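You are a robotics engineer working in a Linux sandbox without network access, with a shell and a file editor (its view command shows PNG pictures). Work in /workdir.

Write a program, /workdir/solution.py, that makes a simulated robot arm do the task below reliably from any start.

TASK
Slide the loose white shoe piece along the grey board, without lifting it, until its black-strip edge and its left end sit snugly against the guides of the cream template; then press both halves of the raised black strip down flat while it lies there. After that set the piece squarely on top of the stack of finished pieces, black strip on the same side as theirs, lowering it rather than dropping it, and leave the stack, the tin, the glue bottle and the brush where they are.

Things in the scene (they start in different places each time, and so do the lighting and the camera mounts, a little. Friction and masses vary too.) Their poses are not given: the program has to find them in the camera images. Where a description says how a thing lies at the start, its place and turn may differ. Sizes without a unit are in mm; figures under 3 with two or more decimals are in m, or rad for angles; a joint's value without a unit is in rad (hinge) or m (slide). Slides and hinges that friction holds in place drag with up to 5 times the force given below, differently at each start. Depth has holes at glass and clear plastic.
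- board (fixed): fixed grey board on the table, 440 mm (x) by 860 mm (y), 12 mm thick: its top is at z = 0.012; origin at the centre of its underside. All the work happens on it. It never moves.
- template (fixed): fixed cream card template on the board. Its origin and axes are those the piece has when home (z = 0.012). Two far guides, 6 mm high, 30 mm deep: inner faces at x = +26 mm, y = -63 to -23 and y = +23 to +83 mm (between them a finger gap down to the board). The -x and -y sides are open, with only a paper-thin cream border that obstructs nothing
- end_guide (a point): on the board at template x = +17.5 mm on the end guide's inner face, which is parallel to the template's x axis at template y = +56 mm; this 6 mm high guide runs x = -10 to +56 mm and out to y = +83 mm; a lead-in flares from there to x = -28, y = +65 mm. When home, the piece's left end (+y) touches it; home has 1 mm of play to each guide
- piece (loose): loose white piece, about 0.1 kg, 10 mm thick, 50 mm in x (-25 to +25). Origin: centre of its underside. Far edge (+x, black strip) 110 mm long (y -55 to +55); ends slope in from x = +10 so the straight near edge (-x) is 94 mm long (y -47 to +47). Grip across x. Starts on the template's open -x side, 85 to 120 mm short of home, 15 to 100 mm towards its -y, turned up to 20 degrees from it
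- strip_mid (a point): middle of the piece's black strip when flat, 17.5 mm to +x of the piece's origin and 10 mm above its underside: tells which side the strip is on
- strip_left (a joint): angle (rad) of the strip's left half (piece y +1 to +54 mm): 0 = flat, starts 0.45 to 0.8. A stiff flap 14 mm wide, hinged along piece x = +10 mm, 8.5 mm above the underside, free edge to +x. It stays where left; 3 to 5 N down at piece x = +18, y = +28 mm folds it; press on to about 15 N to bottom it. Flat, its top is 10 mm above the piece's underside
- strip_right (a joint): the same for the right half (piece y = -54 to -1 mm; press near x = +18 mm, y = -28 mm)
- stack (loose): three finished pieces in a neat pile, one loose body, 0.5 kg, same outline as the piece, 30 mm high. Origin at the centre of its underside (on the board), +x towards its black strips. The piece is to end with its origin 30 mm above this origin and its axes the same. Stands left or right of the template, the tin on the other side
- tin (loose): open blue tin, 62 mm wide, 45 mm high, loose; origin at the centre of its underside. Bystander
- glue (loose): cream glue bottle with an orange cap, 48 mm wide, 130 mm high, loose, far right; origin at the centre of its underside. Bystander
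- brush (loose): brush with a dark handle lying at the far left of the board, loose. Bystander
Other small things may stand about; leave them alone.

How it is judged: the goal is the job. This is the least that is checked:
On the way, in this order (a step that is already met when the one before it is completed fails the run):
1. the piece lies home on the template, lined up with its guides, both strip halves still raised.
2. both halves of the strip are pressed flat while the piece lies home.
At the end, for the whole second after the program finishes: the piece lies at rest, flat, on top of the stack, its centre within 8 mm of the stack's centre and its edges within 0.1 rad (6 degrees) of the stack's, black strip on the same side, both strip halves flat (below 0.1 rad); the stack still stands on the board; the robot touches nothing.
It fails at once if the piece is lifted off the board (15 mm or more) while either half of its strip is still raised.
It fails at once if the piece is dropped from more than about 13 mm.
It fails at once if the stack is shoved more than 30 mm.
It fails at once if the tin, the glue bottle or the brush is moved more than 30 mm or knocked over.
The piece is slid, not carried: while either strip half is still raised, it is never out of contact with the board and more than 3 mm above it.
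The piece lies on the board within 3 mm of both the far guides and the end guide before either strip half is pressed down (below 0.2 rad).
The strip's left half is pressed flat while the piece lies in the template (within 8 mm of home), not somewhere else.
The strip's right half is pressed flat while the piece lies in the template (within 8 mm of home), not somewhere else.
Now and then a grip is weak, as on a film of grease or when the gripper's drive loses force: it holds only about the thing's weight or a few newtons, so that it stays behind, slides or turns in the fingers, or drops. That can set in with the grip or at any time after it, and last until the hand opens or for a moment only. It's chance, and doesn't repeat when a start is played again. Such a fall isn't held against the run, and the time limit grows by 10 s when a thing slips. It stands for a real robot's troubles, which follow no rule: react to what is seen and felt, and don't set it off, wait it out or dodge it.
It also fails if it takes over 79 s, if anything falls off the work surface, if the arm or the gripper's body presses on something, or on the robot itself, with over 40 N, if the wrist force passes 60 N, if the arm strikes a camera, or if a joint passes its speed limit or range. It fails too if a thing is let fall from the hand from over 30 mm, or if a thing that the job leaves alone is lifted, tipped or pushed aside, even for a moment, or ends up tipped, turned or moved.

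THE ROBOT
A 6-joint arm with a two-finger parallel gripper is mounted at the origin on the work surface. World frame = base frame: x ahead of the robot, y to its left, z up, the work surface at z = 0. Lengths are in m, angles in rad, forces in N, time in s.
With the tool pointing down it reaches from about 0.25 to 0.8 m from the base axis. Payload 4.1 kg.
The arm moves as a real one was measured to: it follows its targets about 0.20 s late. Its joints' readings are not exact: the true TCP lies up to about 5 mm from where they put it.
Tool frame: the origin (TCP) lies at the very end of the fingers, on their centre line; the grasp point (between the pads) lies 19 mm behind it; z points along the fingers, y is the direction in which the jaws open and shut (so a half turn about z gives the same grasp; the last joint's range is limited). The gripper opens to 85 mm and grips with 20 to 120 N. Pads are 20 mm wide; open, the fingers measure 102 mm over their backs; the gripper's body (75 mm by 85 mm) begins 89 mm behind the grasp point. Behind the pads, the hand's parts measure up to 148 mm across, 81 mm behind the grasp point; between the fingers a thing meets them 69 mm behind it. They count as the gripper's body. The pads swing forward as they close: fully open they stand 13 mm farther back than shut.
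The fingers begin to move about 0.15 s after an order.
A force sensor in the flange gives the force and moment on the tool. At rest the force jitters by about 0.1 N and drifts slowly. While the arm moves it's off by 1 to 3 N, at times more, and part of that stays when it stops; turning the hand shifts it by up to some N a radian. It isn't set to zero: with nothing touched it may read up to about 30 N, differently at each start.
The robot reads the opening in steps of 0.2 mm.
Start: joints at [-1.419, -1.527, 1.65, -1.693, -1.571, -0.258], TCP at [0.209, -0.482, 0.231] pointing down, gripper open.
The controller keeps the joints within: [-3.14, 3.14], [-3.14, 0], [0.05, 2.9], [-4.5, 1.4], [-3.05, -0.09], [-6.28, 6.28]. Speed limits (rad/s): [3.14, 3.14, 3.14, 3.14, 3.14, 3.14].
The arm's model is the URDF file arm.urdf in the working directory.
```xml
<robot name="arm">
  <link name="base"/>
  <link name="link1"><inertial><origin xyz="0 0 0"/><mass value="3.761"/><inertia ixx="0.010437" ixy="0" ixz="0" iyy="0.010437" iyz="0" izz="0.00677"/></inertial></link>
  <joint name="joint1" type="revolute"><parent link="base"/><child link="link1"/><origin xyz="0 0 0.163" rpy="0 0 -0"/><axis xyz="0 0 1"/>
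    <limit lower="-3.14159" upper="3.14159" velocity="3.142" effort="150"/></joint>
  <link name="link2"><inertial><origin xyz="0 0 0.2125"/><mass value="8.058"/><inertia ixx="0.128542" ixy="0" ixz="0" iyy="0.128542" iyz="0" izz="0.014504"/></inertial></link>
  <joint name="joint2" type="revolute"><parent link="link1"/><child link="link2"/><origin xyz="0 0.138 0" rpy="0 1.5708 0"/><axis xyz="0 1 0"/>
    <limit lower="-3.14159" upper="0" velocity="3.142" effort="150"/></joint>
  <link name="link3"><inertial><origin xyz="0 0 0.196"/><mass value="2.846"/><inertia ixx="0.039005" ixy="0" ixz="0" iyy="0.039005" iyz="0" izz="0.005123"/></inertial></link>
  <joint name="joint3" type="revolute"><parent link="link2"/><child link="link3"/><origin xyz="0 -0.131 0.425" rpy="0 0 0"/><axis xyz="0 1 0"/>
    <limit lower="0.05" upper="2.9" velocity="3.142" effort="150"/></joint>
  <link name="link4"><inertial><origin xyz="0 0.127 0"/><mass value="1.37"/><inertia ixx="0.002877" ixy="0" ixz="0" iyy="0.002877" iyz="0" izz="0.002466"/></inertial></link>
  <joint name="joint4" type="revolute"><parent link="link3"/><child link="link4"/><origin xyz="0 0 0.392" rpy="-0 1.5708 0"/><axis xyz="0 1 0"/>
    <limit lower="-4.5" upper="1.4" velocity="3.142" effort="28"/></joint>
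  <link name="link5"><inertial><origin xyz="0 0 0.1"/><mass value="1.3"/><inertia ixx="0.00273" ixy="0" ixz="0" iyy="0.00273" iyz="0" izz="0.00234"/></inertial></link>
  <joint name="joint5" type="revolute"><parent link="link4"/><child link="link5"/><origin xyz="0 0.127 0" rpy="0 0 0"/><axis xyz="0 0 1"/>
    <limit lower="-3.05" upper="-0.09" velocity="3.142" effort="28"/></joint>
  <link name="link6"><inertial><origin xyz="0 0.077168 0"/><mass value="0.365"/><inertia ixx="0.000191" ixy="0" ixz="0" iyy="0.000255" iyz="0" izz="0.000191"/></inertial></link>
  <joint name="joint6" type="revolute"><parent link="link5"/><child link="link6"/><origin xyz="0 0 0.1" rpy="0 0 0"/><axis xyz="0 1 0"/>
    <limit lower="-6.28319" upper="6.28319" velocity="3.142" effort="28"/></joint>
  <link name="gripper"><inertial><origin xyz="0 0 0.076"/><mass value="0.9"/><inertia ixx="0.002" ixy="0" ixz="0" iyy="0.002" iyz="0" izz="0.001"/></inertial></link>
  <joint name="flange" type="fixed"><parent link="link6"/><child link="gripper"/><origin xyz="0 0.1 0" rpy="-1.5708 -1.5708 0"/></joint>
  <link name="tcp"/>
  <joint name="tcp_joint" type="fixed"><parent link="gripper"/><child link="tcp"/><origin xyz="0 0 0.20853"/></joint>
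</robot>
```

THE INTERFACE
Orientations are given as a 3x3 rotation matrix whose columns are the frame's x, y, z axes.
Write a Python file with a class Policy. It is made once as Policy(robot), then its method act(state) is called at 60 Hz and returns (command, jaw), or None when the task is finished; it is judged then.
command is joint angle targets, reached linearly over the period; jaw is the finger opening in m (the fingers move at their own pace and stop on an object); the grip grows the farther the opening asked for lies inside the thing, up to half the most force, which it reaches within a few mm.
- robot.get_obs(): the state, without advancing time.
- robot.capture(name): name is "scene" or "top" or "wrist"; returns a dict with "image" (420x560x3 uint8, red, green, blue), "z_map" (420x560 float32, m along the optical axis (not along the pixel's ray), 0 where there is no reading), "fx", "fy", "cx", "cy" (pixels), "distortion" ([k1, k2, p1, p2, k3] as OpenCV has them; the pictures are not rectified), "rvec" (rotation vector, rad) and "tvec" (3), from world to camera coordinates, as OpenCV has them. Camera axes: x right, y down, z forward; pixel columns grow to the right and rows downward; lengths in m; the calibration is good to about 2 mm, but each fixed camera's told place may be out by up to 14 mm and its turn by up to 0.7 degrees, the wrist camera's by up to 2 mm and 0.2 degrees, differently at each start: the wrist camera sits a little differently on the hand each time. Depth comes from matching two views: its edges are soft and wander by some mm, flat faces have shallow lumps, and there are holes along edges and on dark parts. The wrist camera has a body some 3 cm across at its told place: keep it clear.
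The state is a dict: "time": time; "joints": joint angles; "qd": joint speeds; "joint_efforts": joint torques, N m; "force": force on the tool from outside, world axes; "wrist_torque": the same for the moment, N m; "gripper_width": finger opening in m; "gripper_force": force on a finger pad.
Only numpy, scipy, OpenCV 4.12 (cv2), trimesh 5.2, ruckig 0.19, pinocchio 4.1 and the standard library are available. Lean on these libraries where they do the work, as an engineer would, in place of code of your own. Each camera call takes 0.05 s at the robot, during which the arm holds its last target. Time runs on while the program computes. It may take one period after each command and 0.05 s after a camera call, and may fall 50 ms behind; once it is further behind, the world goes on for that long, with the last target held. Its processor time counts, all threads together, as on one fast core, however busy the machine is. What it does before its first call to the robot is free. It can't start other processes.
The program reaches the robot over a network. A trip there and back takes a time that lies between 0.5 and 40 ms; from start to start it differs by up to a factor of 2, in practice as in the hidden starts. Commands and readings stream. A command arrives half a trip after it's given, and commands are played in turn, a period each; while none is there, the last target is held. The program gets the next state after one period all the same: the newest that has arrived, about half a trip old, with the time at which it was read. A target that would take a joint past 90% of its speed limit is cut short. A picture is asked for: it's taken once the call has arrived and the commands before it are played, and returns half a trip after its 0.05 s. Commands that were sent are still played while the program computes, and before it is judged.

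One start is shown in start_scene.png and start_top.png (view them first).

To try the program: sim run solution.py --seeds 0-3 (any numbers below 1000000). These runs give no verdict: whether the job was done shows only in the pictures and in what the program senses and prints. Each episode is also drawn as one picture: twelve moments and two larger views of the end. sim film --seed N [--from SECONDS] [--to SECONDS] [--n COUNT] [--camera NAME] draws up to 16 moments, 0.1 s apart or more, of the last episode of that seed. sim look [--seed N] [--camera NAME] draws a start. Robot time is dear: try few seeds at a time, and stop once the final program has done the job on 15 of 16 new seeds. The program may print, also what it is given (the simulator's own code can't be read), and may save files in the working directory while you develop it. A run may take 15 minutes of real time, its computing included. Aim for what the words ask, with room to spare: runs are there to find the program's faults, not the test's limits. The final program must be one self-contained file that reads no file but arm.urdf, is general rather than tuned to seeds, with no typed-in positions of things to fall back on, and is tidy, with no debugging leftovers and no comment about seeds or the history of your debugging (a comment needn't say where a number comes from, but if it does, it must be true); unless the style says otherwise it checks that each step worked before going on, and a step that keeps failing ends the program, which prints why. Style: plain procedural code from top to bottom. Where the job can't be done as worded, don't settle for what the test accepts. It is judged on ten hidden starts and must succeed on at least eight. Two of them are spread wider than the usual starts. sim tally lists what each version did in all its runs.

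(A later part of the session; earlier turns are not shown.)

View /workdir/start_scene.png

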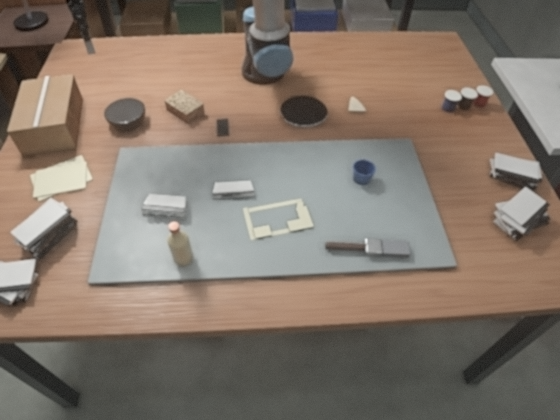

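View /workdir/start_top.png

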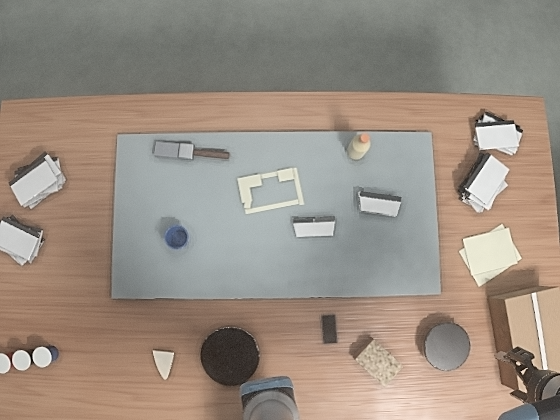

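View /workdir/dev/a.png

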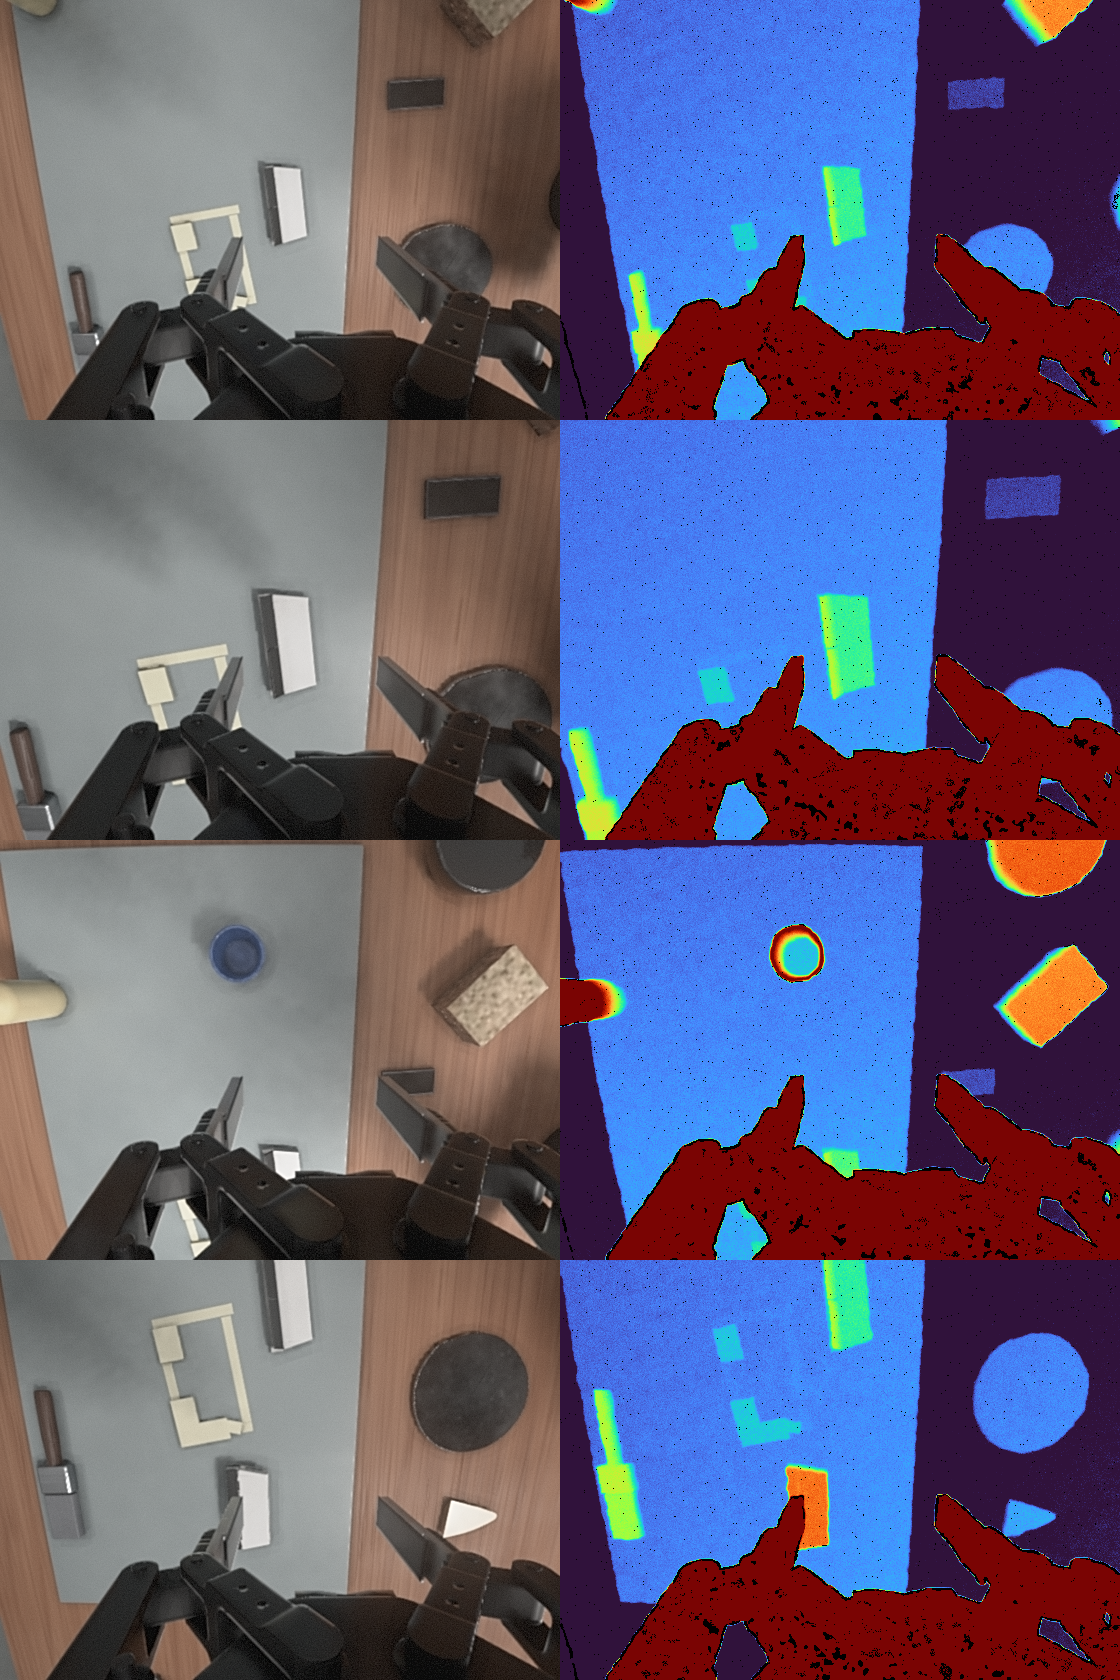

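```bash
cd /workdir; cat > dev/ortho.py <<'E'
import pickle,sys,cv2,numpy as np,glob
o=pickle.load(open(glob.glob('dev/probe_*.pkl')[0],'rb'))
def cloud(c):
    R=cv2.Rodrigues(np.array(c['rvec']))[0];t=np.ravel(c['tvec'])
    K=np.array([[c['fx'],0,c['cx']],[0,c['fy'],c['cy']],[0,0,1]])
    u,v=np.meshgrid(np.arange(560.),np.arange(420.))
    n=cv2.undistortPoints(np.stack([u,v],-1).reshape(-1,1,2),K,np.array(c['distortion'])).reshape(420,560,2)
    return (np.dstack([n,np.ones((420,560))])*c['z_map'][...,None]-t)@R
def ortho(c,x0,x1,y0,y1,z,res,lo=0.005,hi=.035):
    X,Y=np.meshgrid(np.arange(x1,x0,-res),np.arange(y1,y0,-res),indexing='ij')
    K=np.array([[c['fx'],0,c['cx']],[0,c['fy'],c['cy']],[0,0,1]])
    uv=cv2.projectPoints(np.stack([X,Y,X*0+z],-1).reshape(-1,3),np.array(c['rvec']),np.array(c['tvec']),K,np.array(c['distortion']))[0].reshape(*X.shape,2).astype(np.float32)
    im=cv2.remap(c['image'],uv,None,cv2.INTER_CUBIC)[...,::-1]
    h=cv2.remap(cloud(c)[...,2].astype(np.float32),uv,None,cv2.INTER_NEAREST)
    return np.hstack([im,cv2.applyColorMap(np.clip((h-lo)/(hi-lo)*255,0,255).astype(np.uint8),cv2.COLORMAP_TURBO)])
if __name__=='__main__':
  cv2.imwrite('dev/a.png',np.vstack([ortho(o[6],.37,.62,-.09,.19,.012,.0004),ortho(o[4],.37,.62,-.09,.19,.022,.0004)]))
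  cv2.imwrite('dev/b.png',np.vstack([ortho(o[0],.25,.8,-.5,.5,.012,.0012,-.01,.06),ortho(o[1],.25,.8,-.5,.5,.012,.0012,-.01,.06)]))
  for c in o[3:]:
    P=cloud(c); m=(abs(P[...,2]-.012)<.004)&(P[...,0]>.35)&(P[...,0]<.68)&(abs(P[...,1])<.4); p=P[m]
    A=np.c_[p[:,:2]-[.45,0],np.ones(len(p))];k=np.linalg.lstsq(A,p[:,2],rcond=None)[0];print(k,(A@k-p[:,2]).std())
E
python3 dev/ortho.py
```

View /workdir/dev/a.png

View /workdir/dev/b.png

```text
[-0.00231208  0.0045792   0.00941951] 0.0010187124387849961
[-0.00252022  0.00527791  0.00946216] 0.0009765633447399152
[-0.00133474  0.00515324  0.0104426 ] 0.0010528483590277026
[7.52155665e-05 8.47855870e-04 9.27093508e-03] 0.0014200455988732012
```

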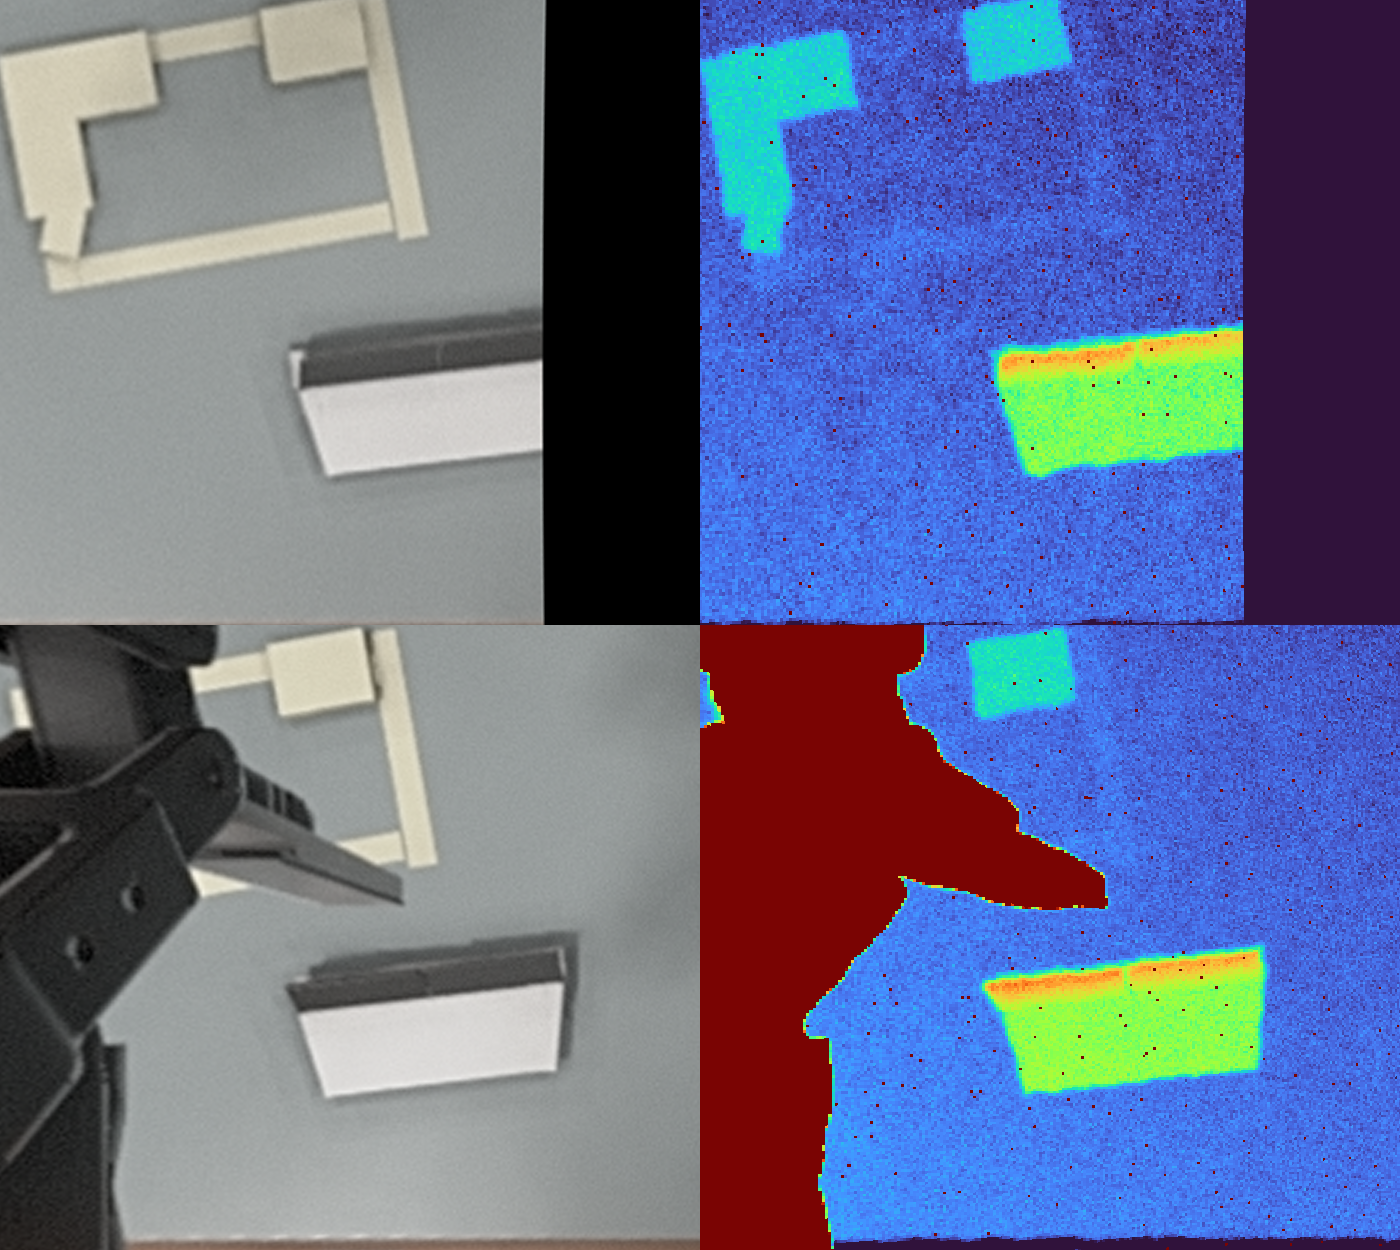

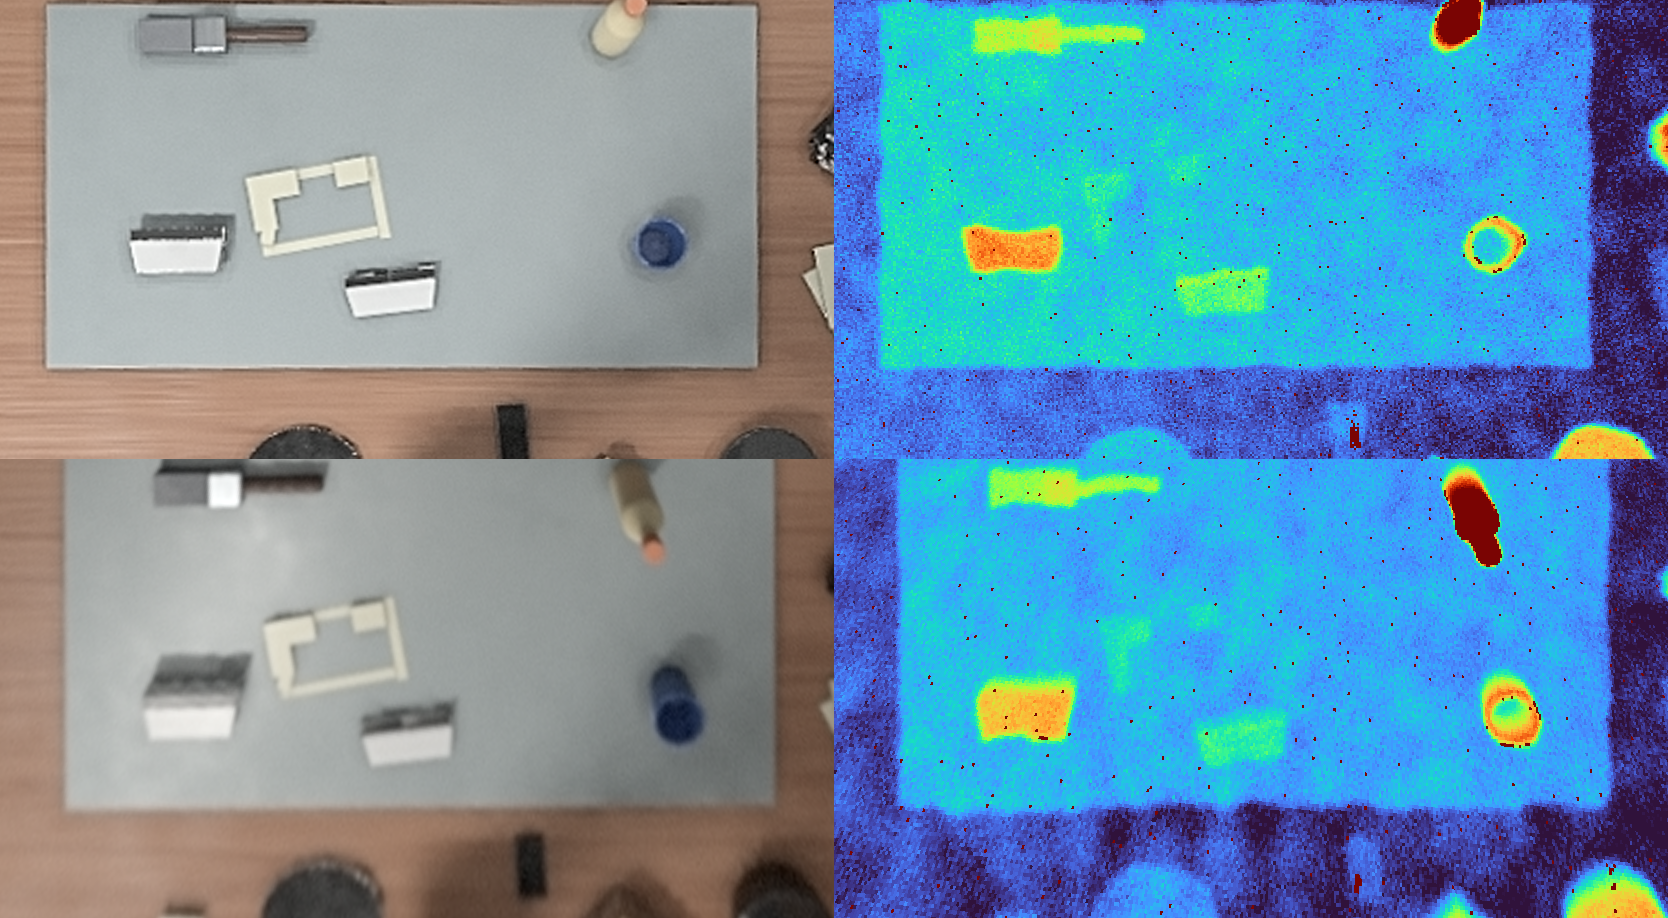

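```bash
cd /workdir; for s in 4 5 6 7 8 9 10 11 12; do sim look --seed $s --camera top >/dev/null; done; python3 - <<'E'
import sys; sys.path.insert(0,'dev')
from ortho import *
for c in o[2:]:
    W=np.eye(4);W[:3,:3]=cv2.Rodrigues(np.array(c['rvec']))[0];W[:3,3]=np.ravel(c['tvec'])
    print((np.linalg.inv(c['T'])@np.linalg.inv(W))[:3,3], c['T'][:3,3])
ims=[cv2.imread(f'pics/look_{i}.png') for i in [1,2,3,6,7,8,9,10,11,12,13,14]]
cv2.imwrite('dev/a.png',cv2.resize(np.vstack([np.hstack([i[100:320,90:470] for i in ims[k:k+3]]) for k in range(0,12,3)]),None,fx=1.4,fy=1.4))
for im in ims+[o[6]['image'][...,::-1]]:
    p=im[140:280,130:420].reshape(-1,3)[:,::-1].astype(float); b=np.median(p,0); n=p/b
    cr=(n[:,1]/n[:,2]>1.08)&(n[:,1]>1.1); wh=(n[:,2]>1.2)&~cr
    print(b,np.median(p[cr],0),np.median(p[wh],0),np.median(n[cr],0).round(2),np.median(n[wh],0).round(2))
E
```

View /workdir/dev/a.png

```text
[ 0.06640419 -0.02244169 -0.18866567] [ 0.2091755  -0.48150957  0.2311688 ]
[ 0.06644792 -0.0224523  -0.18870735] [ 4.50016107e-01 -5.42266196e-05  2.19985007e-01]
[ 0.06640261 -0.02243264 -0.1886473 ] [ 4.50041241e-01 -1.14109791e-06  1.20051776e-01]
[ 0.06635506 -0.02246002 -0.188683  ] [ 0.45000538 -0.20000628  0.19997956]
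[ 0.06641981 -0.02244675 -0.18867921] [0.45004169 0.1999342  0.20000151]
[170. 179. 179.] [227. 226. 206.] [232. 233. 230.] [1.34 1.26 1.15] [1.36 1.3  1.28]
[160. 168. 169.] [217. 215. 197.] [217. 217. 213.] [1.36 1.28 1.17] [1.36 1.29 1.26]
[162. 171. 172.] [220.  219.  201.5] [218. 221. 215.] [1.36 1.28 1.17] [1.35 1.29 1.25]
[156. 164. 164.] [202. 198. 178.] [226. 227. 226.] [1.29 1.21 1.09] [1.45 1.38 1.38]
[161. 170. 172.] [218. 216. 199.] [217. 219. 216.] [1.35 1.27 1.16] [1.35 1.29 1.26]
[155. 162. 163.] [207. 206. 189.] [202. 204. 202.] [1.34 1.27 1.16] [1.3  1.26 1.24]
[161. 170. 172.] [218. 218. 201.] [216. 219. 216.] [1.35 1.28 1.17] [1.34 1.29 1.26]
[165. 173. 174.] [217. 214. 196.] [220. 221. 214.] [1.32 1.24 1.13] [1.33 1.28 1.23]
[162. 169. 169.] [216. 213. 193.] [219. 220. 213.] [1.33 1.26 1.14] [1.35 1.3  1.26]
[165. 174. 175.] [216. 215. 198.] [223. 225. 223.] [1.31 1.24 1.13] [1.35 1.29 1.27]
[157. 165. 165.] [234. 233. 212.] [218. 219. 215.] [1.49 1.41 1.28] [1.39 1.33 1.3 ]
[162. 171. 173.] [216. 216. 199.] [219. 221. 216.] [1.33 1.26 1.15] [1.35 1.29 1.25]
[151. 151. 150.] [210. 204. 182.] [216. 214. 211.] [1.39 1.35 1.21] [1.43 1.42 1.41]
<stdin>:10: RuntimeWarning: invalid value encountered in divide
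<stdin>:10: RuntimeWarning: divide by zero encountered in divide
```

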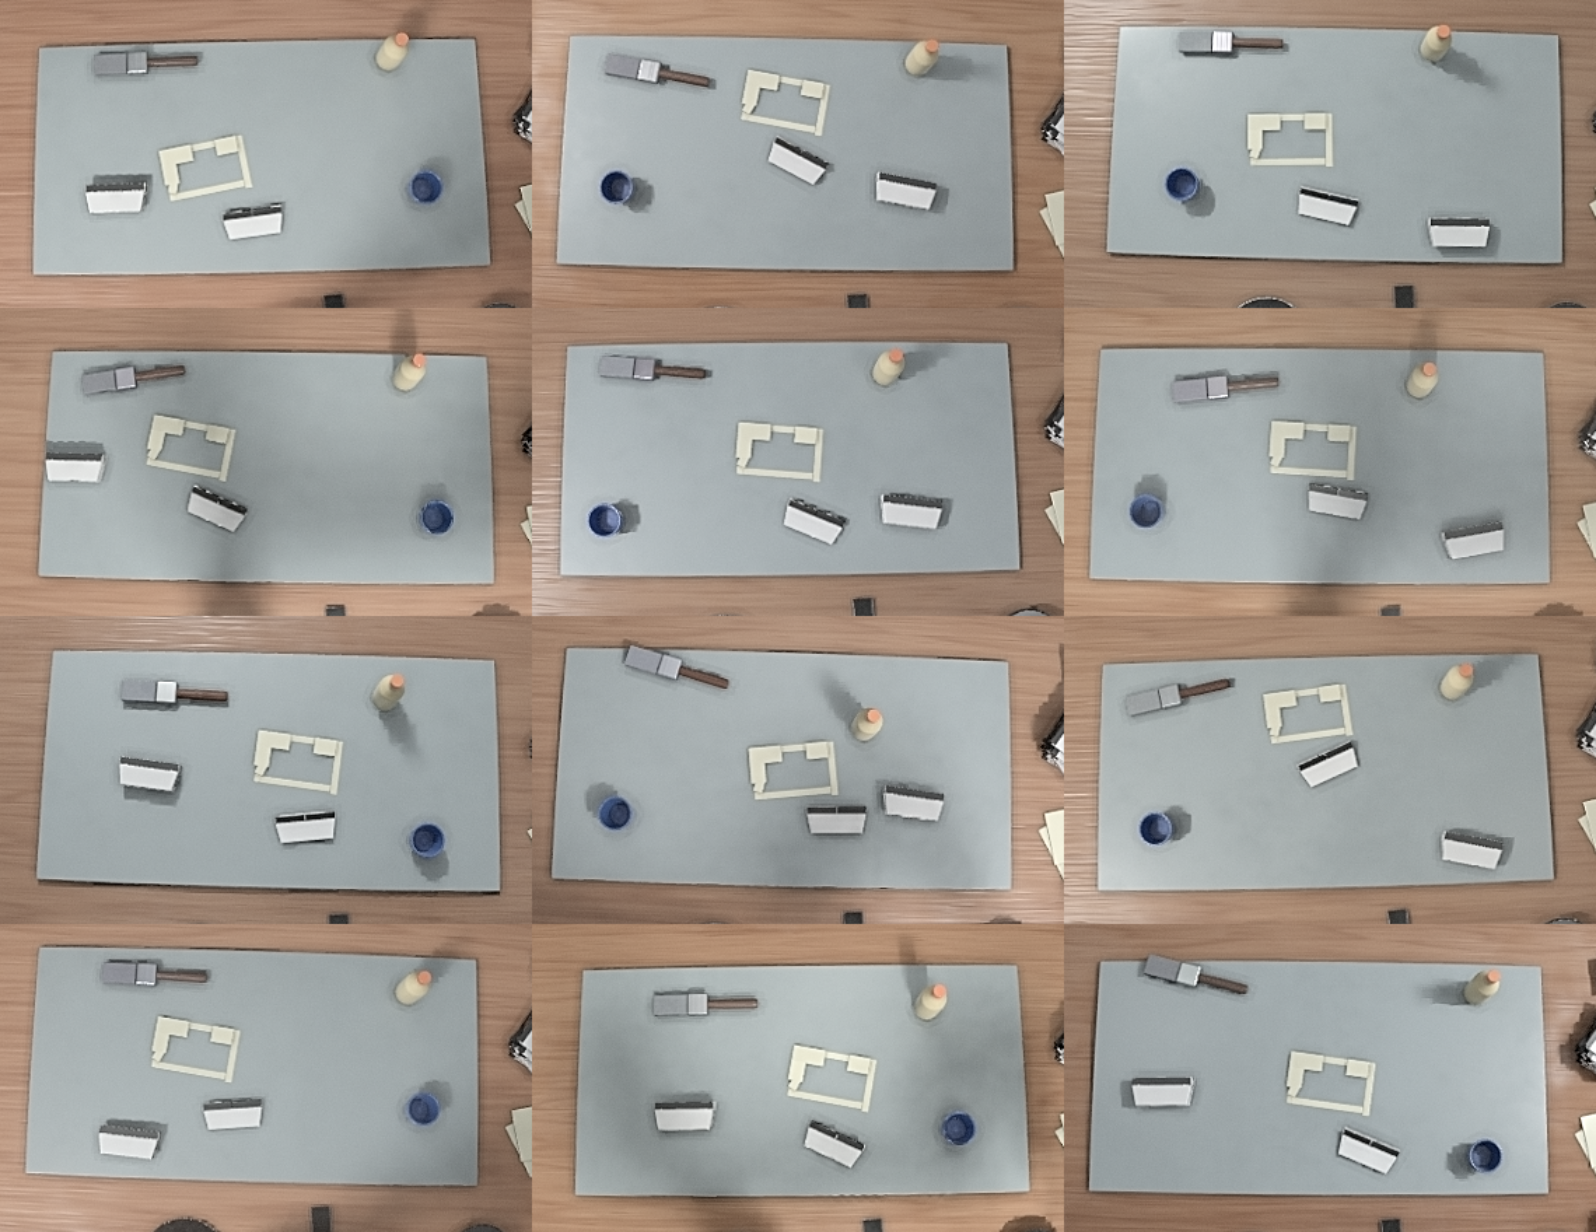

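```bash
cd /workdir; cat > dev/head.py <<'E'
"""Slide the shoe piece into the template, press its strip flat, and put it on the stack.

The top camera finds things roughly, the wrist camera measures them, and every contact is made
by feel. The steps are generators that yield one (joint targets, jaw) command per period.
Lengths are in m, angles in rad, forces in N; poses are pinocchio SE3 in the base frame.
"""
from collections import deque
from types import SimpleNamespace

import cv2
import numpy as np
import pinocchio as pin
import ruckig
from scipy.optimize import least_squares

cv2.setNumThreads(1)

MM = 0.001
PERIOD = 1 / 60
X, Y, Z = np.eye(3)

# The things, each in its own frame. Outlines run anticlockwise.
BOARD_TOP = 12 * MM
PIECE_WIDTH = 50 * MM
PIECE_HEIGHT = 10 * MM
STACK_HEIGHT = 30 * MM
GUIDE_HEIGHT = 6 * MM
FACE = MM * np.array([(-25, -47), (10, -55), (10, 55), (-25, 47)])
STRIP = MM * np.array([(10, -55), (25, -55), (25, 55), (10, 55)])
RIGHT_GUIDE = MM * np.array([(26, -63), (56, -63), (56, -23), (26, -23)])
CORNER_GUIDE = MM * np.array([(26, 23), (56, 23), (56, 83), (-10, 83), (-10, 56), (26, 56)])
BORDER = [MM * np.array([(-44, -66), (-32, -66), (-32, 75), (-44, 75)]),
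          MM * np.array([(-48, -78), (56, -78), (56, -66), (-48, -66)])]
FAR_GUIDE_X = 26 * MM
END_GUIDE_Y = 56 * MM
PRESS_POINTS = {"left": MM * np.array([18, 28, 10]), "right": MM * np.array([18, -28, 10])}


class Failure(Exception):
    """A step could not be done; the message says why."""


def shifted(pose, x=0.0, y=0.0, z=0.0):
    """The pose moved along its own axes."""
    return pose * pin.SE3(np.eye(3), np.array([x, y, z]))


def level_pose(position, yaw):
    return pin.SE3(pin.exp3(yaw * Z), np.array(position, float))


def yaw_of(pose):
    return np.arctan2(pose.rotation[1, 0], pose.rotation[0, 0])


def tilt_of(pose):
    return np.arccos(min(1.0, pose.rotation[2, 2]))


def apply(pose, points):
    return points @ pose.rotation.T + pose.translation


def at_height(outline, z):
    return np.column_stack([outline, np.full(len(outline), z)])


# ---------------------------------------------------------------- seeing

def fit_plane(points, tolerances):
    """Coefficients of z = a x + b y + c, with outliers cut at each tolerance in turn."""
    design = np.column_stack([points[:, :2], np.ones(len(points))])
    plane = np.array([0.0, 0.0, np.median(points[:, 2])])
    for tolerance in tolerances:
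        near = np.abs(design @ plane - points[:, 2]) < tolerance
        if near.sum() < 30:
            raise Failure("too few depth readings on a flat face")
        plane = np.linalg.lstsq(design[near], points[near, 2], rcond=None)[0]
    return plane


def make_view(shot):
    """A picture as colours relative to the board's, 3-D points and heights above the board."""
    view = SimpleNamespace(
        matrix=np.array([[shot["fx"], 0, shot["cx"]], [0, shot["fy"], shot["cy"]], [0, 0, 1]]),
        distortion=np.array(shot["distortion"], float),
        rvec=np.array(shot["rvec"], float).ravel(), tvec=np.array(shot["tvec"], float).ravel())
    view.camera = pin.SE3(pin.exp3(view.rvec), view.tvec).inverse()
    depth = cv2.medianBlur(shot["z_map"], 3)
    rays = cv2.initInverseRectificationMap(view.matrix, view.distortion, None, np.eye(3),
                                           depth.shape[::-1], cv2.CV_32FC2)[0]
    view.points = apply(view.camera, np.dstack([rays * depth[..., None], depth]))
    view.points[depth == 0] = np.nan

    image = shot["image"].astype(np.float32)
    grey = (np.abs(image[..., 0] - image[..., 2]) < 0.17 * image[..., 1]) & (image[..., 1] > 60)
    view.board = grey & (np.abs(view.points[..., 2] - BOARD_TOP) < 30 * MM)
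    if view.board.sum() < 5000:
        raise Failure("the board is not in view")
    view.plane = fit_plane(view.points[view.board][::7], MM * np.array([12, 6, 3]))
    view.height = (view.points[..., 2] - board_z(view, view.points)).astype(np.float32)
    view.board &= np.abs(view.height) < 6 * MM
    view.colour = image / np.median(image[view.board][::7], axis=0)
    return view


def board_z(view, points):
    return points[..., :2] @ view.plane[:2] + view.plane[2]


def sample(view, picture, points, interpolation=cv2.INTER_LINEAR):
    """What a per-pixel map shows at a 2-D array of world points; NaN outside the picture."""
    local = apply(view.camera.inverse(), points)
    ray = local[..., :2] / local[..., 2:]
    k1, k2, _, _, k3 = view.distortion
    radius2 = np.sum(ray ** 2, axis=-1, keepdims=True)
    ray *= 1 + radius2 * (k1 + radius2 * (k2 + radius2 * k3))
    pixels = ray * np.diag(view.matrix)[:2] + view.matrix[:2, 2]
    return cv2.remap(picture, pixels.astype(np.float32), None, interpolation,
                     borderValue=(np.nan,) * 4)


def plan_view(view, centre, reach, level, cell):
    """A metric grid (rows along y, columns along x) at a level above the board, as it is seen."""
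    xs, ys = (np.arange(c - r, c + r, cell) for c, r in zip(centre[:2], np.broadcast_to(reach, 2)))
    grid = np.dstack(np.meshgrid(xs, ys))
    grid = np.dstack([grid, board_z(view, grid) + level])
    colour = sample(view, view.colour, grid)
    height = sample(view, view.height, grid, cv2.INTER_NEAREST)
    colour[np.isnan(colour[..., 0]) | (height > level + 50 * MM)] = 1.0
    return grid, colour, np.nan_to_num(height)


def stencil(layers, yaw, cell):
    """Paint (outline, value) layers, turned by yaw, on a square centred on their origin."""
    half = int((max(np.hypot(*outline.T).max() for outline, _ in layers) + 8 * MM) / cell)
    picture = np.zeros((2 * half + 1, 2 * half + 1), np.float32)
    for outline, value in layers:
        corners = outline @ pin.exp3(yaw * Z)[:2, :2].T / cell + half
        cv2.fillPoly(picture, [np.round(corners * 16).astype(np.int32)], value, shift=4)
    return picture


def best_match(grid, picture, allowed, layers, yaws, cell):
    """Slide and turn a stencil over a plan view; the best pose and its correlation."""
    best = (-1.0, None)
    for yaw in yaws:
        shape = stencil(layers, yaw, cell)
        half = len(shape) // 2
        padded = cv2.copyMakeBorder(picture, half, half, half, half, cv2.BORDER_CONSTANT, value=0)
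        scores = cv2.matchTemplate(padded, shape, cv2.TM_CCOEFF_NORMED) * allowed
        where = np.unravel_index(np.argmax(scores), scores.shape)
        if scores[where] > best[0]:
            best = (scores[where], level_pose(grid[where], yaw))
    return best


def match_template(view, centre, reach, yaws, cell):
    """Rough pose of the template, from its cream colour."""
    grid, colour, height = plan_view(view, centre, reach, GUIDE_HEIGHT, cell)
    cream = np.clip((colour[..., 1] - colour[..., 2]) / 0.1, 0, 1)
    cream *= (colour[..., 2] > 0.85) & (np.abs(height) < 15 * MM)
    layers = [(outline, 1) for outline in [RIGHT_GUIDE, CORNER_GUIDE] + BORDER]
    score, pose = best_match(grid, cream, 1, layers, yaws, cell)
    if score < 0.4:
        raise Failure("the template is not to be seen")
    return shifted(pose, z=-GUIDE_HEIGHT)


def match_face(view, centre, reach, yaws, cell, low, high, unless=None):
    """Rough pose of a white face with a black strip, between two heights above the board."""
    grid, colour, height = plan_view(view, centre, reach, (low + high) / 2, cell)
    shade = np.clip(colour[..., 2] - 1, -0.35, 0.35) * (height > 3 * MM)
    height = cv2.medianBlur(height, 5)
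    allowed = (height > low) & (height < high)
    if unless is not None:
        is_other = np.abs(height - STACK_HEIGHT) < 3 * MM
        allowed &= ~(is_other & (np.linalg.norm((grid - unless.translation)[..., :2], axis=2) < 25 * MM))
    score, pose = best_match(grid, shade, allowed, [(FACE, 1), (STRIP, -1)], yaws, cell)
    if score < 0.45:
        raise Failure("no white piece is to be seen where one should be")
    return pose


def fit_edges(view, pose, outlines, brightness, reaches):
    """Refine a pose in its own plane so that the outlines lie on bright-to-dark edges."""
    spots, normals = [], []
    for outline in outlines:
        for start, end in zip(outline, np.roll(outline, -1, axis=0)):
            length = np.linalg.norm(end - start)
            along = (end - start) / length
            for distance in np.arange(3 * MM, length - 2.5 * MM, 1.5 * MM):
                spots.append(start + distance * along)
                normals.append([along[1], -along[0]])
    spots, normals = at_height(spots, 0), at_height(normals, 0)
    jacobian = np.column_stack([normals[:, :2], np.cross(spots, normals)[:, 2]])
    for reach in reaches:
        steps = np.arange(-reach, reach, 0.2 * MM)
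        lines = apply(pose, spots[:, None] + steps[:, None] * normals[:, None])
        profiles = sample(view, brightness, lines)
        slopes = -np.gradient(cv2.GaussianBlur(profiles, (13, 1), 3), axis=1)
        hidden = sample(view, view.points[..., 2].astype(np.float32), lines) > lines[..., 2] + 20 * MM
        seen = ~(hidden | np.isnan(slopes)).any(axis=1) & (slopes.max(axis=1) > 0.008)
        if seen.mean() < 0.3:
            raise Failure("too little of an outline is in view")
        offsets = steps[np.argmax(slopes[seen], axis=1)]
        fit = least_squares(lambda p: (jacobian[seen] @ p - offsets) / MM, np.zeros(3),
                            loss="cauchy", f_scale=reach / MM / 6, x_scale=[MM, MM, 0.02])
        pose = pose * level_pose([fit.x[0], fit.x[1], 0], fit.x[2])
    if np.sum(np.abs(fit.fun) < 1) < 0.3 * len(spots):
        raise Failure("an outline does not fit the picture")
    return pose


def measure_template(view, rough):
    """Pose of the template in a wrist view."""
    yaws = yaw_of(rough) + np.radians(np.arange(-8, 9, 2))
    pose = match_template(view, rough.translation, 0.14, yaws, 1.5 * MM)
    pose = fit_edges(view, shifted(pose, z=GUIDE_HEIGHT), [RIGHT_GUIDE, CORNER_GUIDE],
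                     view.colour[..., 1].copy(), MM * np.array([4, 2.5]))
    return shifted(pose, z=-GUIDE_HEIGHT)


def patch(xs, ys):
    """A grid of points in a thing's own plane, between limits given in mm."""
    grid = np.dstack(np.meshgrid(np.arange(*xs) * MM, np.arange(*ys) * MM))
    return np.dstack([grid, np.zeros(grid.shape[:2])])


def points_at(view, pose, spots):
    """The measured 3-D points seen at spots in the plane of a pose."""
    points = sample(view, view.points.astype(np.float32), apply(pose, spots), cv2.INTER_NEAREST)
    return points[~np.isnan(points[..., 2])].astype(float)


def fit_face(view, pose):
    """Refine the pose of a white top face: its plane from depth, the rest from its outline."""
    for reaches in ([7, 4], [2.5]):
        points = points_at(view, pose, patch((-20, 6), (-42, 43)))
        plane = fit_plane(points, MM * np.array([20, 6, 2]))
        normal = np.array([-plane[0], -plane[1], 1]) / np.hypot(1, np.hypot(*plane[:2]))
        eye = view.camera.translation
        ray = pose.translation - eye
        origin = eye + ray * (plane[2] * normal[2] - normal @ eye) / (normal @ ray)
        lean = pin.Quaternion.FromTwoVectors(pose.rotation[:, 2], normal).matrix()
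        pose = fit_edges(view, pin.SE3(lean @ pose.rotation, origin), [FACE],
                         view.colour[..., 2].copy(), MM * np.array(reaches))
    return pose


def strip_angles(view, face):
    """How far each half of the strip is raised, from its height above the white face."""
    angles = {}
    for side, point in PRESS_POINTS.items():
        middle = point[1] / MM
        points = apply(face.inverse(), points_at(view, face, patch((16, 20), (middle - 18, middle + 18))))
        if len(points) < 20:
            raise Failure("no depth readings on the strip")
        angles[side] = np.median(np.arctan2(points[:, 2], points[:, 0] - FACE[1, 0]))
    return angles


def board_extent(view):
    """Centre and half-size of the board in the top view."""
    mask = cv2.morphologyEx(view.board.astype(np.uint8), cv2.MORPH_OPEN, np.ones((5, 5)))
    _, labels, stats, _ = cv2.connectedComponentsWithStats(mask)
    points = view.points[labels == 1 + np.argmax(stats[1:, cv2.CC_STAT_AREA])]
    low, high = np.percentile(points[:, :2], [0.2, 99.8], axis=0)
    return (low + high) / 2, (high - low) / 2 + 20 * MM
E
cat > dev/t1.py <<'E'
import sys,time; sys.path.insert(0,'dev')
from head import *
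from ortho import o
def pr(n,p): print(n,(p.translation*1000).round(1),np.degrees(yaw_of(p)).round(2),np.degrees(tilt_of(p)).round(2),round(time.process_time()-t,3))
t=time.process_time()
v=make_view(o[0]); c,r=board_extent(v); print(c,r,time.process_time()-t)
Y_=np.radians(np.arange(-180,180,6))
T=match_template(v,c,r,Y_,3*MM);pr('T',T)
P=match_face(v,c,r,Y_,3*MM,4*MM,18*MM);pr('P',P)
S=match_face(v,c,r,Y_,3*MM,22*MM,38*MM);pr('S',S)
t=time.process_time()
v=make_view(o[6]); T=measure_template(v,T);pr('T',T)
g=patch((-70*3,80*3),(-100*3,100*3))/3
im=sample(v,v.colour,apply(T,g)); im=np.clip(im*150,0,255).astype(np.uint8)[...,::-1].copy()
for ol in [RIGHT_GUIDE,CORNER_GUIDE]+BORDER: cv2.polylines(im,[np.round((ol/MM+[70,100])*3).astype(np.int32)],True,(0,0,255))
cv2.imwrite('dev/a.png',cv2.resize(im,None,fx=1.5,fy=1.5))
for k in (3,4):
  t=time.process_time()
  v=make_view(o[k]); p=match_face(v,P.translation,.1,yaw_of(P)+np.radians(np.arange(-12,13,3)),1.5*MM,4*MM,18*MM);pr('p',p);p=fit_face(v,p);pr('p',p);print(strip_angles(v,p))
E
python3 dev/t1.py
```

View /workdir/dev/a.png

```text
[0.57799787 0.01734684] [0.23813719 0.44649416] 0.07756303800000008
T [546.9 116.9   8.9] 12.0 0.0 0.152
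P [453.9  29.9  19.3] 6.0 0.0 0.221
S [501.9 281.9  40.5] 0.0 0.0 0.288
T [556.3  99.4   7.9] 10.29 0.0 0.1
p [461.9  19.9  19.9] 6.0 0.0 0.061
p [461.6  17.9  19.1] 6.77 0.29 0.081
{'left': np.float64(0.6468934729517417), 'right': np.float64(0.629830917595846)}
p [461.9  18.4  20.1] 6.0 0.0 0.076
p [461.4  17.6  19.2] 6.79 0.64 0.097
{'left': np.float64(0.704304945877231), 'right': np.float64(0.6454183411555741)}
```

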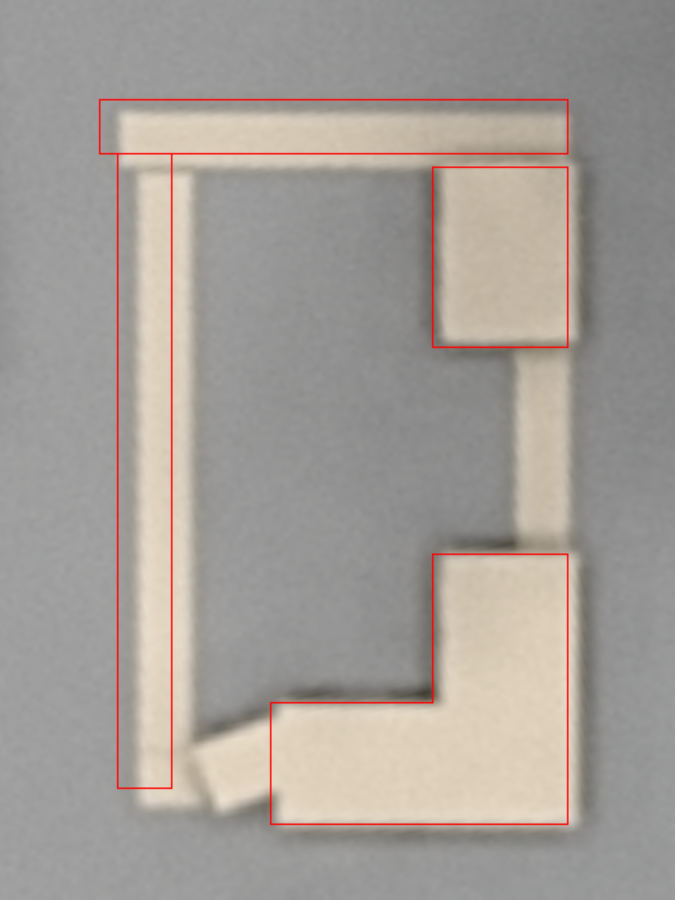

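```bash
cd /workdir; python3 - <<'E'
s=open('dev/head.py').read()
s=s.replace("(-44, -66), (-32, -66), (-32, 75), (-44, 75)","(-40, -63), (-28, -63), (-28, 79), (-40, 79)").replace("(-48, -78), (56, -78), (56, -66), (-48, -66)","(-44, -75), (56, -75), (56, -63), (-44, -63)")
s=s.replace('''

class Failure''','''
# The hand. It grips across a thing's x with the wrist camera on the thing's +y side.
HAND_ON_THING = pin.SE3(np.array([[0.0, 1, 0], [1, 0, 0], [0, 0, -1]]), np.zeros(3))
JAW_OPEN = 66 * MM
JAW_GRIP = 42 * MM
TIP_CLEARANCE = 1.5 * MM    # of the fingertips above the underside of the piece they hold
LOOK_HEIGHT = 0.16          # of the fingertips, which then clear the glue bottle
LOOK_OFFSET = (0.02, -0.06)  # of the fingertips from the thing looked at
ATTEMPTS = 4


class Failure''',1)
s+='''

# ---------------------------------------------------------------- moving

def make_arm(robot):
    """The arm's model, latest readings and current command.

    Hand poses are kept in the things' convention: z up, x across the jaws, origin at the TCP.
    """
    model = pin.buildModelFromUrdf("arm.urdf")
    arm = SimpleNamespace(robot=robot, model=model, data=model.createData(),
                          tcp=model.getFrameId("tcp"), forces=deque(maxlen=3),
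                          jaw=JAW_OPEN, z_bias=0.0)
    take_reading(arm, robot.get_obs())
    arm.joints = np.array(arm.state["joints"], float)
    arm.target = hand_pose(arm, arm.joints)
    return arm


def take_reading(arm, state):
    arm.state = state
    arm.forces.append(np.array(state["force"]))
    arm.force = np.mean(arm.forces, axis=0)


def hand_pose(arm, joints):
    pin.framesForwardKinematics(arm.model, arm.data, np.asarray(joints, float))
    return arm.data.oMf[arm.tcp] * HAND_ON_THING


def hand_now(arm):
    return hand_pose(arm, arm.state["joints"])


def command(arm, pose):
    """The command for a hand pose close to the previous one."""
    joints = arm.joints
    for _ in range(3):
        now = hand_pose(arm, joints)
        error = np.concatenate([pose.translation - now.translation,
                                pin.log3(pose.rotation @ now.rotation.T)])
        jacobian = pin.computeFrameJacobian(arm.model, arm.data, joints, arm.tcp,
                                            pin.LOCAL_WORLD_ALIGNED)
        joints = joints + np.linalg.solve(jacobian, error)
    if np.abs(joints - arm.joints).max() > 2.8 * PERIOD:
        raise Failure("a hand pose is out of reach")
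    arm.joints, arm.target = joints, pose
    return joints, arm.jaw


def moved(pose, offset):
    """The pose moved along the world's axes."""
    return pin.SE3(pose.rotation, pose.translation + offset)


def wait(arm, seconds):
    for _ in range(round(seconds / PERIOD)):
        yield arm.joints, arm.jaw


def line(start, goal, speed):
    """Hand poses, a period apart, along a smooth straight move."""
    shift = goal.translation - start.translation
    turn = pin.log3(goal.rotation @ start.rotation.T)
    length = max(np.linalg.norm(shift), 0.2 * np.linalg.norm(turn), 1e-6)
    limits = ruckig.InputParameter(1)
    limits.target_position = [length]
    limits.max_velocity, limits.max_acceleration, limits.max_jerk = [speed], [3 * speed], [25 * speed]
    profile = ruckig.Trajectory(1)
    ruckig.Ruckig(1).calculate(limits, profile)
    for time in np.arange(PERIOD, profile.duration + PERIOD, PERIOD):
        share = profile.at_time(min(time, profile.duration))[0][0] / length
        yield pin.SE3(pin.exp3(share * turn) @ start.rotation, start.translation + share * shift)


def move(arm, goal, speed=0.4):
    for pose in line(arm.target, goal, speed):
        yield command(arm, pose)


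def rise(arm, z, speed=0.4):
    """Straight up to at least a height."""
    yield from move(arm, moved(arm.target, max(0.0, z - arm.target.translation[2]) * Z), speed)


def feel(arm, direction, distance, force, speed=6 * MM):
    """Creep until something resists with a force. Whether it did; the hand stays where it was felt."""
    yield from wait(arm, 0.35)
    start, zero = arm.target, arm.force
    for travel in np.arange(0, distance + 0.25 * speed, speed * PERIOD):
        yield command(arm, moved(start, min(travel, distance) * direction))
        if (zero - arm.force) @ direction > force:
            reached = (hand_now(arm).translation - start.translation) @ direction
            yield command(arm, moved(start, reached * direction))
            return True
    return False


def set_jaw(arm, opening):
    """Move the fingers and wait until they have stopped."""
    arm.jaw = opening
    yield from wait(arm, 0.3)
    for _ in range(15):
        before = arm.state["gripper_width"]
        yield from wait(arm, 0.1)
        if abs(arm.state["gripper_width"] - before) < 0.3 * MM:
            return


def tip_setback(opening):
    """How far behind the TCP the fingertips stand at an opening."""
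    return 13 * MM * (opening / (85 * MM)) ** 2.4


def holding(arm):
    return abs(arm.state["gripper_width"] - PIECE_WIDTH) < 4 * MM


def snapshot(arm):
    yield from wait(arm, 0.35)
    return make_view(arm.robot.capture("wrist"))


def look_at(arm, thing):
    """A wrist view from above a thing."""
    yield from rise(arm, LOOK_HEIGHT - 0.02)
    above = level_pose([*thing.translation[:2], LOOK_HEIGHT], yaw_of(thing))
    yield from move(arm, shifted(above, *LOOK_OFFSET))
    return (yield from snapshot(arm))
'''
open('dev/head.py','w').write(s)
E
cat > dev/exp.py <<'E'

def run(arm):
    v=make_view(arm.robot.capture("top")); c,r=board_extent(v)
    Y_=np.radians(np.arange(-180,180,6))
    T=match_template(v,c,r,Y_,3*MM)
    P=match_face(v,c,r,Y_,3*MM,4*MM,18*MM)
    v=yield from look_at(arm,T); T=measure_template(v,T); print(T)
    v=yield from look_at(arm,P)
    p=match_face(v,P.translation,.1,yaw_of(P)+np.radians(np.arange(-12,13,3)),1.5*MM,4*MM,18*MM);p=fit_face(v,p)
    P=level_pose(p.translation-.01*Z,yaw_of(p)); print(P)
    yield from move(arm,shifted(P,z=.025)); yield from move(arm,shifted(P,z=.006-tip_setback(JAW_OPEN)),.1)
    mark('touch'); ok=yield from feel(arm,-Z,.012,4); print(ok,arm.target.translation)
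    yield from wait(arm,.6)
    mark('up');yield from move(arm,shifted(arm.target,z=tip_setback(JAW_OPEN)-tip_setback(.05)+TIP_CLEARANCE),.1)
    mark('grip');yield from set_jaw(arm,JAW_GRIP)
    v=yield from snapshot(arm)
    try: print(hand_now(arm).inverse()*fit_face(v,p))
    except Failure as e: print(e)
    mark('down'); ok=yield from feel(arm,-Z,.002,4,.003); print(ok)
    yield from wait(arm,.5)
    dz=arm.target.translation[2]-P.translation[2]
    mark('slide');yield from move(arm,shifted(T,-.06,-.007,dz),.06)
    mark('slide2');yield from move(arm,shifted(T,-.005,-.006,dz),.06)
    mark('x'); ok=yield from feel(arm,T.rotation[:,0],.012,7); print(ok,(T.inverse()*arm.target).translation)
    yield from move(arm,shifted(arm.target,x=-.0005),.05)
    mark('y'); ok=yield from feel(arm,T.rotation[:,1],.012,7); print(ok,(T.inverse()*arm.target).translation)
    yield from move(arm,shifted(arm.target,y=-.0005),.05)
    v=yield from snapshot(arm)
    mark('open');yield from set_jaw(arm,JAW_OPEN)
    H=arm.target.copy()
    v=yield from look_at(arm,T); T2=measure_template(v,T); p=fit_face(v,shifted(T,z=.01)); print(T.inverse()*T2,T.inverse()*p,strip_angles(v,p))
    arm.jaw=0
    z0=tip_setback(.05)-TIP_CLEARANCE
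    for y in (.028,-.028):
        yield from move(arm,shifted(H,.018,y,z0+.025))
        mark('press'); ok=yield from feel(arm,-Z,.017,15); print(ok,(H.inverse()*arm.target).translation[2]-z0)
        yield from wait(arm,.5)
        yield from move(arm,shifted(H,.018,y,z0+.025))
    arm.jaw=JAW_OPEN
    v=yield from look_at(arm,T); T2=measure_template(v,T); p=fit_face(v,shifted(T,z=.01)); print(T.inverse()*T2,T.inverse()*p,strip_angles(v,p))

import pickle,time as _t
LOG=[];SH=[];MK=[]
def mark(n): MK.append((n,len(LOG)))
class Policy:
    def __init__(s,robot):
        class R:
            def get_obs(_): return robot.get_obs()
            def capture(_,n):
                c=robot.capture(n); SH.append(c); return c
        s.arm=make_arm(R()); s.g=run(s.arm)
    def act(s,st):
        a=s.arm; take_reading(a,st)
        LOG.append(np.r_[st['time'],a.target.translation,hand_now(a).translation,st['force'],st['gripper_width'],st['gripper_force']])
        try: c=next(s.g,None)
        except Exception as e:
            import traceback; print(traceback.format_exc()); c=None
        if c is None: pickle.dump((np.array(LOG),SH,MK),open('dev/exp.pkl','wb'))
        return c
E
cat dev/head.py dev/exp.py > dev/e1.py; sim run dev/e1.py --seeds 2
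```

```text
seed 2: ran (32.95 s, 0.33 s of it while the program computed)
  peaks (forces smoothed over 0.04 s; joint_speed as a share of its limit): {'wrist_N': 15.93, 'joint_speed': 0.3}
  printed:
      R =
     0.986575  0.163306         0
    -0.163306  0.986575         0
            0         0         1
      p =    0.67286  0.0053372 0.00817175
    
      R =
     0.889968  0.456023         0
    -0.456023  0.889968         0
            0         0         1
      p =   0.568442 -0.0160808  0.0081483
    
    True [ 0.56844193 -0.0160808   0.00240026]
      R =
       0.999968  0.00188094  0.00783557
    -0.00187983    0.999998 -0.00014981
    -0.00783584 0.000135075    0.999969
      p =   0.00026648 -0.000584033    0.0102699
    
    True
    True [ 7.46545163e-04 -6.00000000e-03 -8.87696425e-05]
    True [ 2.46545163e-04  1.09370291e-03 -8.87696425e-05]
      R =
       0.999999  0.00114066           0
    -0.00114066    0.999999           0
              0           0           1
      p =  7.27903e-05  5.74634e-06 -1.54738e-05
       R =
        0.999994  0.000466963   0.00335377
    -0.000441819     0.999972  -0.00749396
     -0.00335717   0.00749243     0.999966
      p = 0.000742303 0.000672009  0.00995655
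     {'left': np.float64(0.8014303528503447), 'right': np.float64(0.6207257269705163)}
    False 0.008000000000000028
    False 0.008000000000000021
      R =
               1  8.36067e-06            0
    -8.36067e-06            1            0
               0            0            1
      p =  9.01151e-05 -4.67292e-05 -1.76229e-07
       R =
       0.999981 -0.00567691  0.00241002
     0.00569249    0.999963 -0.00651004
    -0.00237297  0.00652363    0.999976
      p = -0.00508451 0.000382911   0.0099449
     {'left': np.float64(0.00906226717668838), 'right': np.float64(0.051555579271914995)}
seed 2 drawn, picture: /workdir/pics/film_2_2.png
1 run
```

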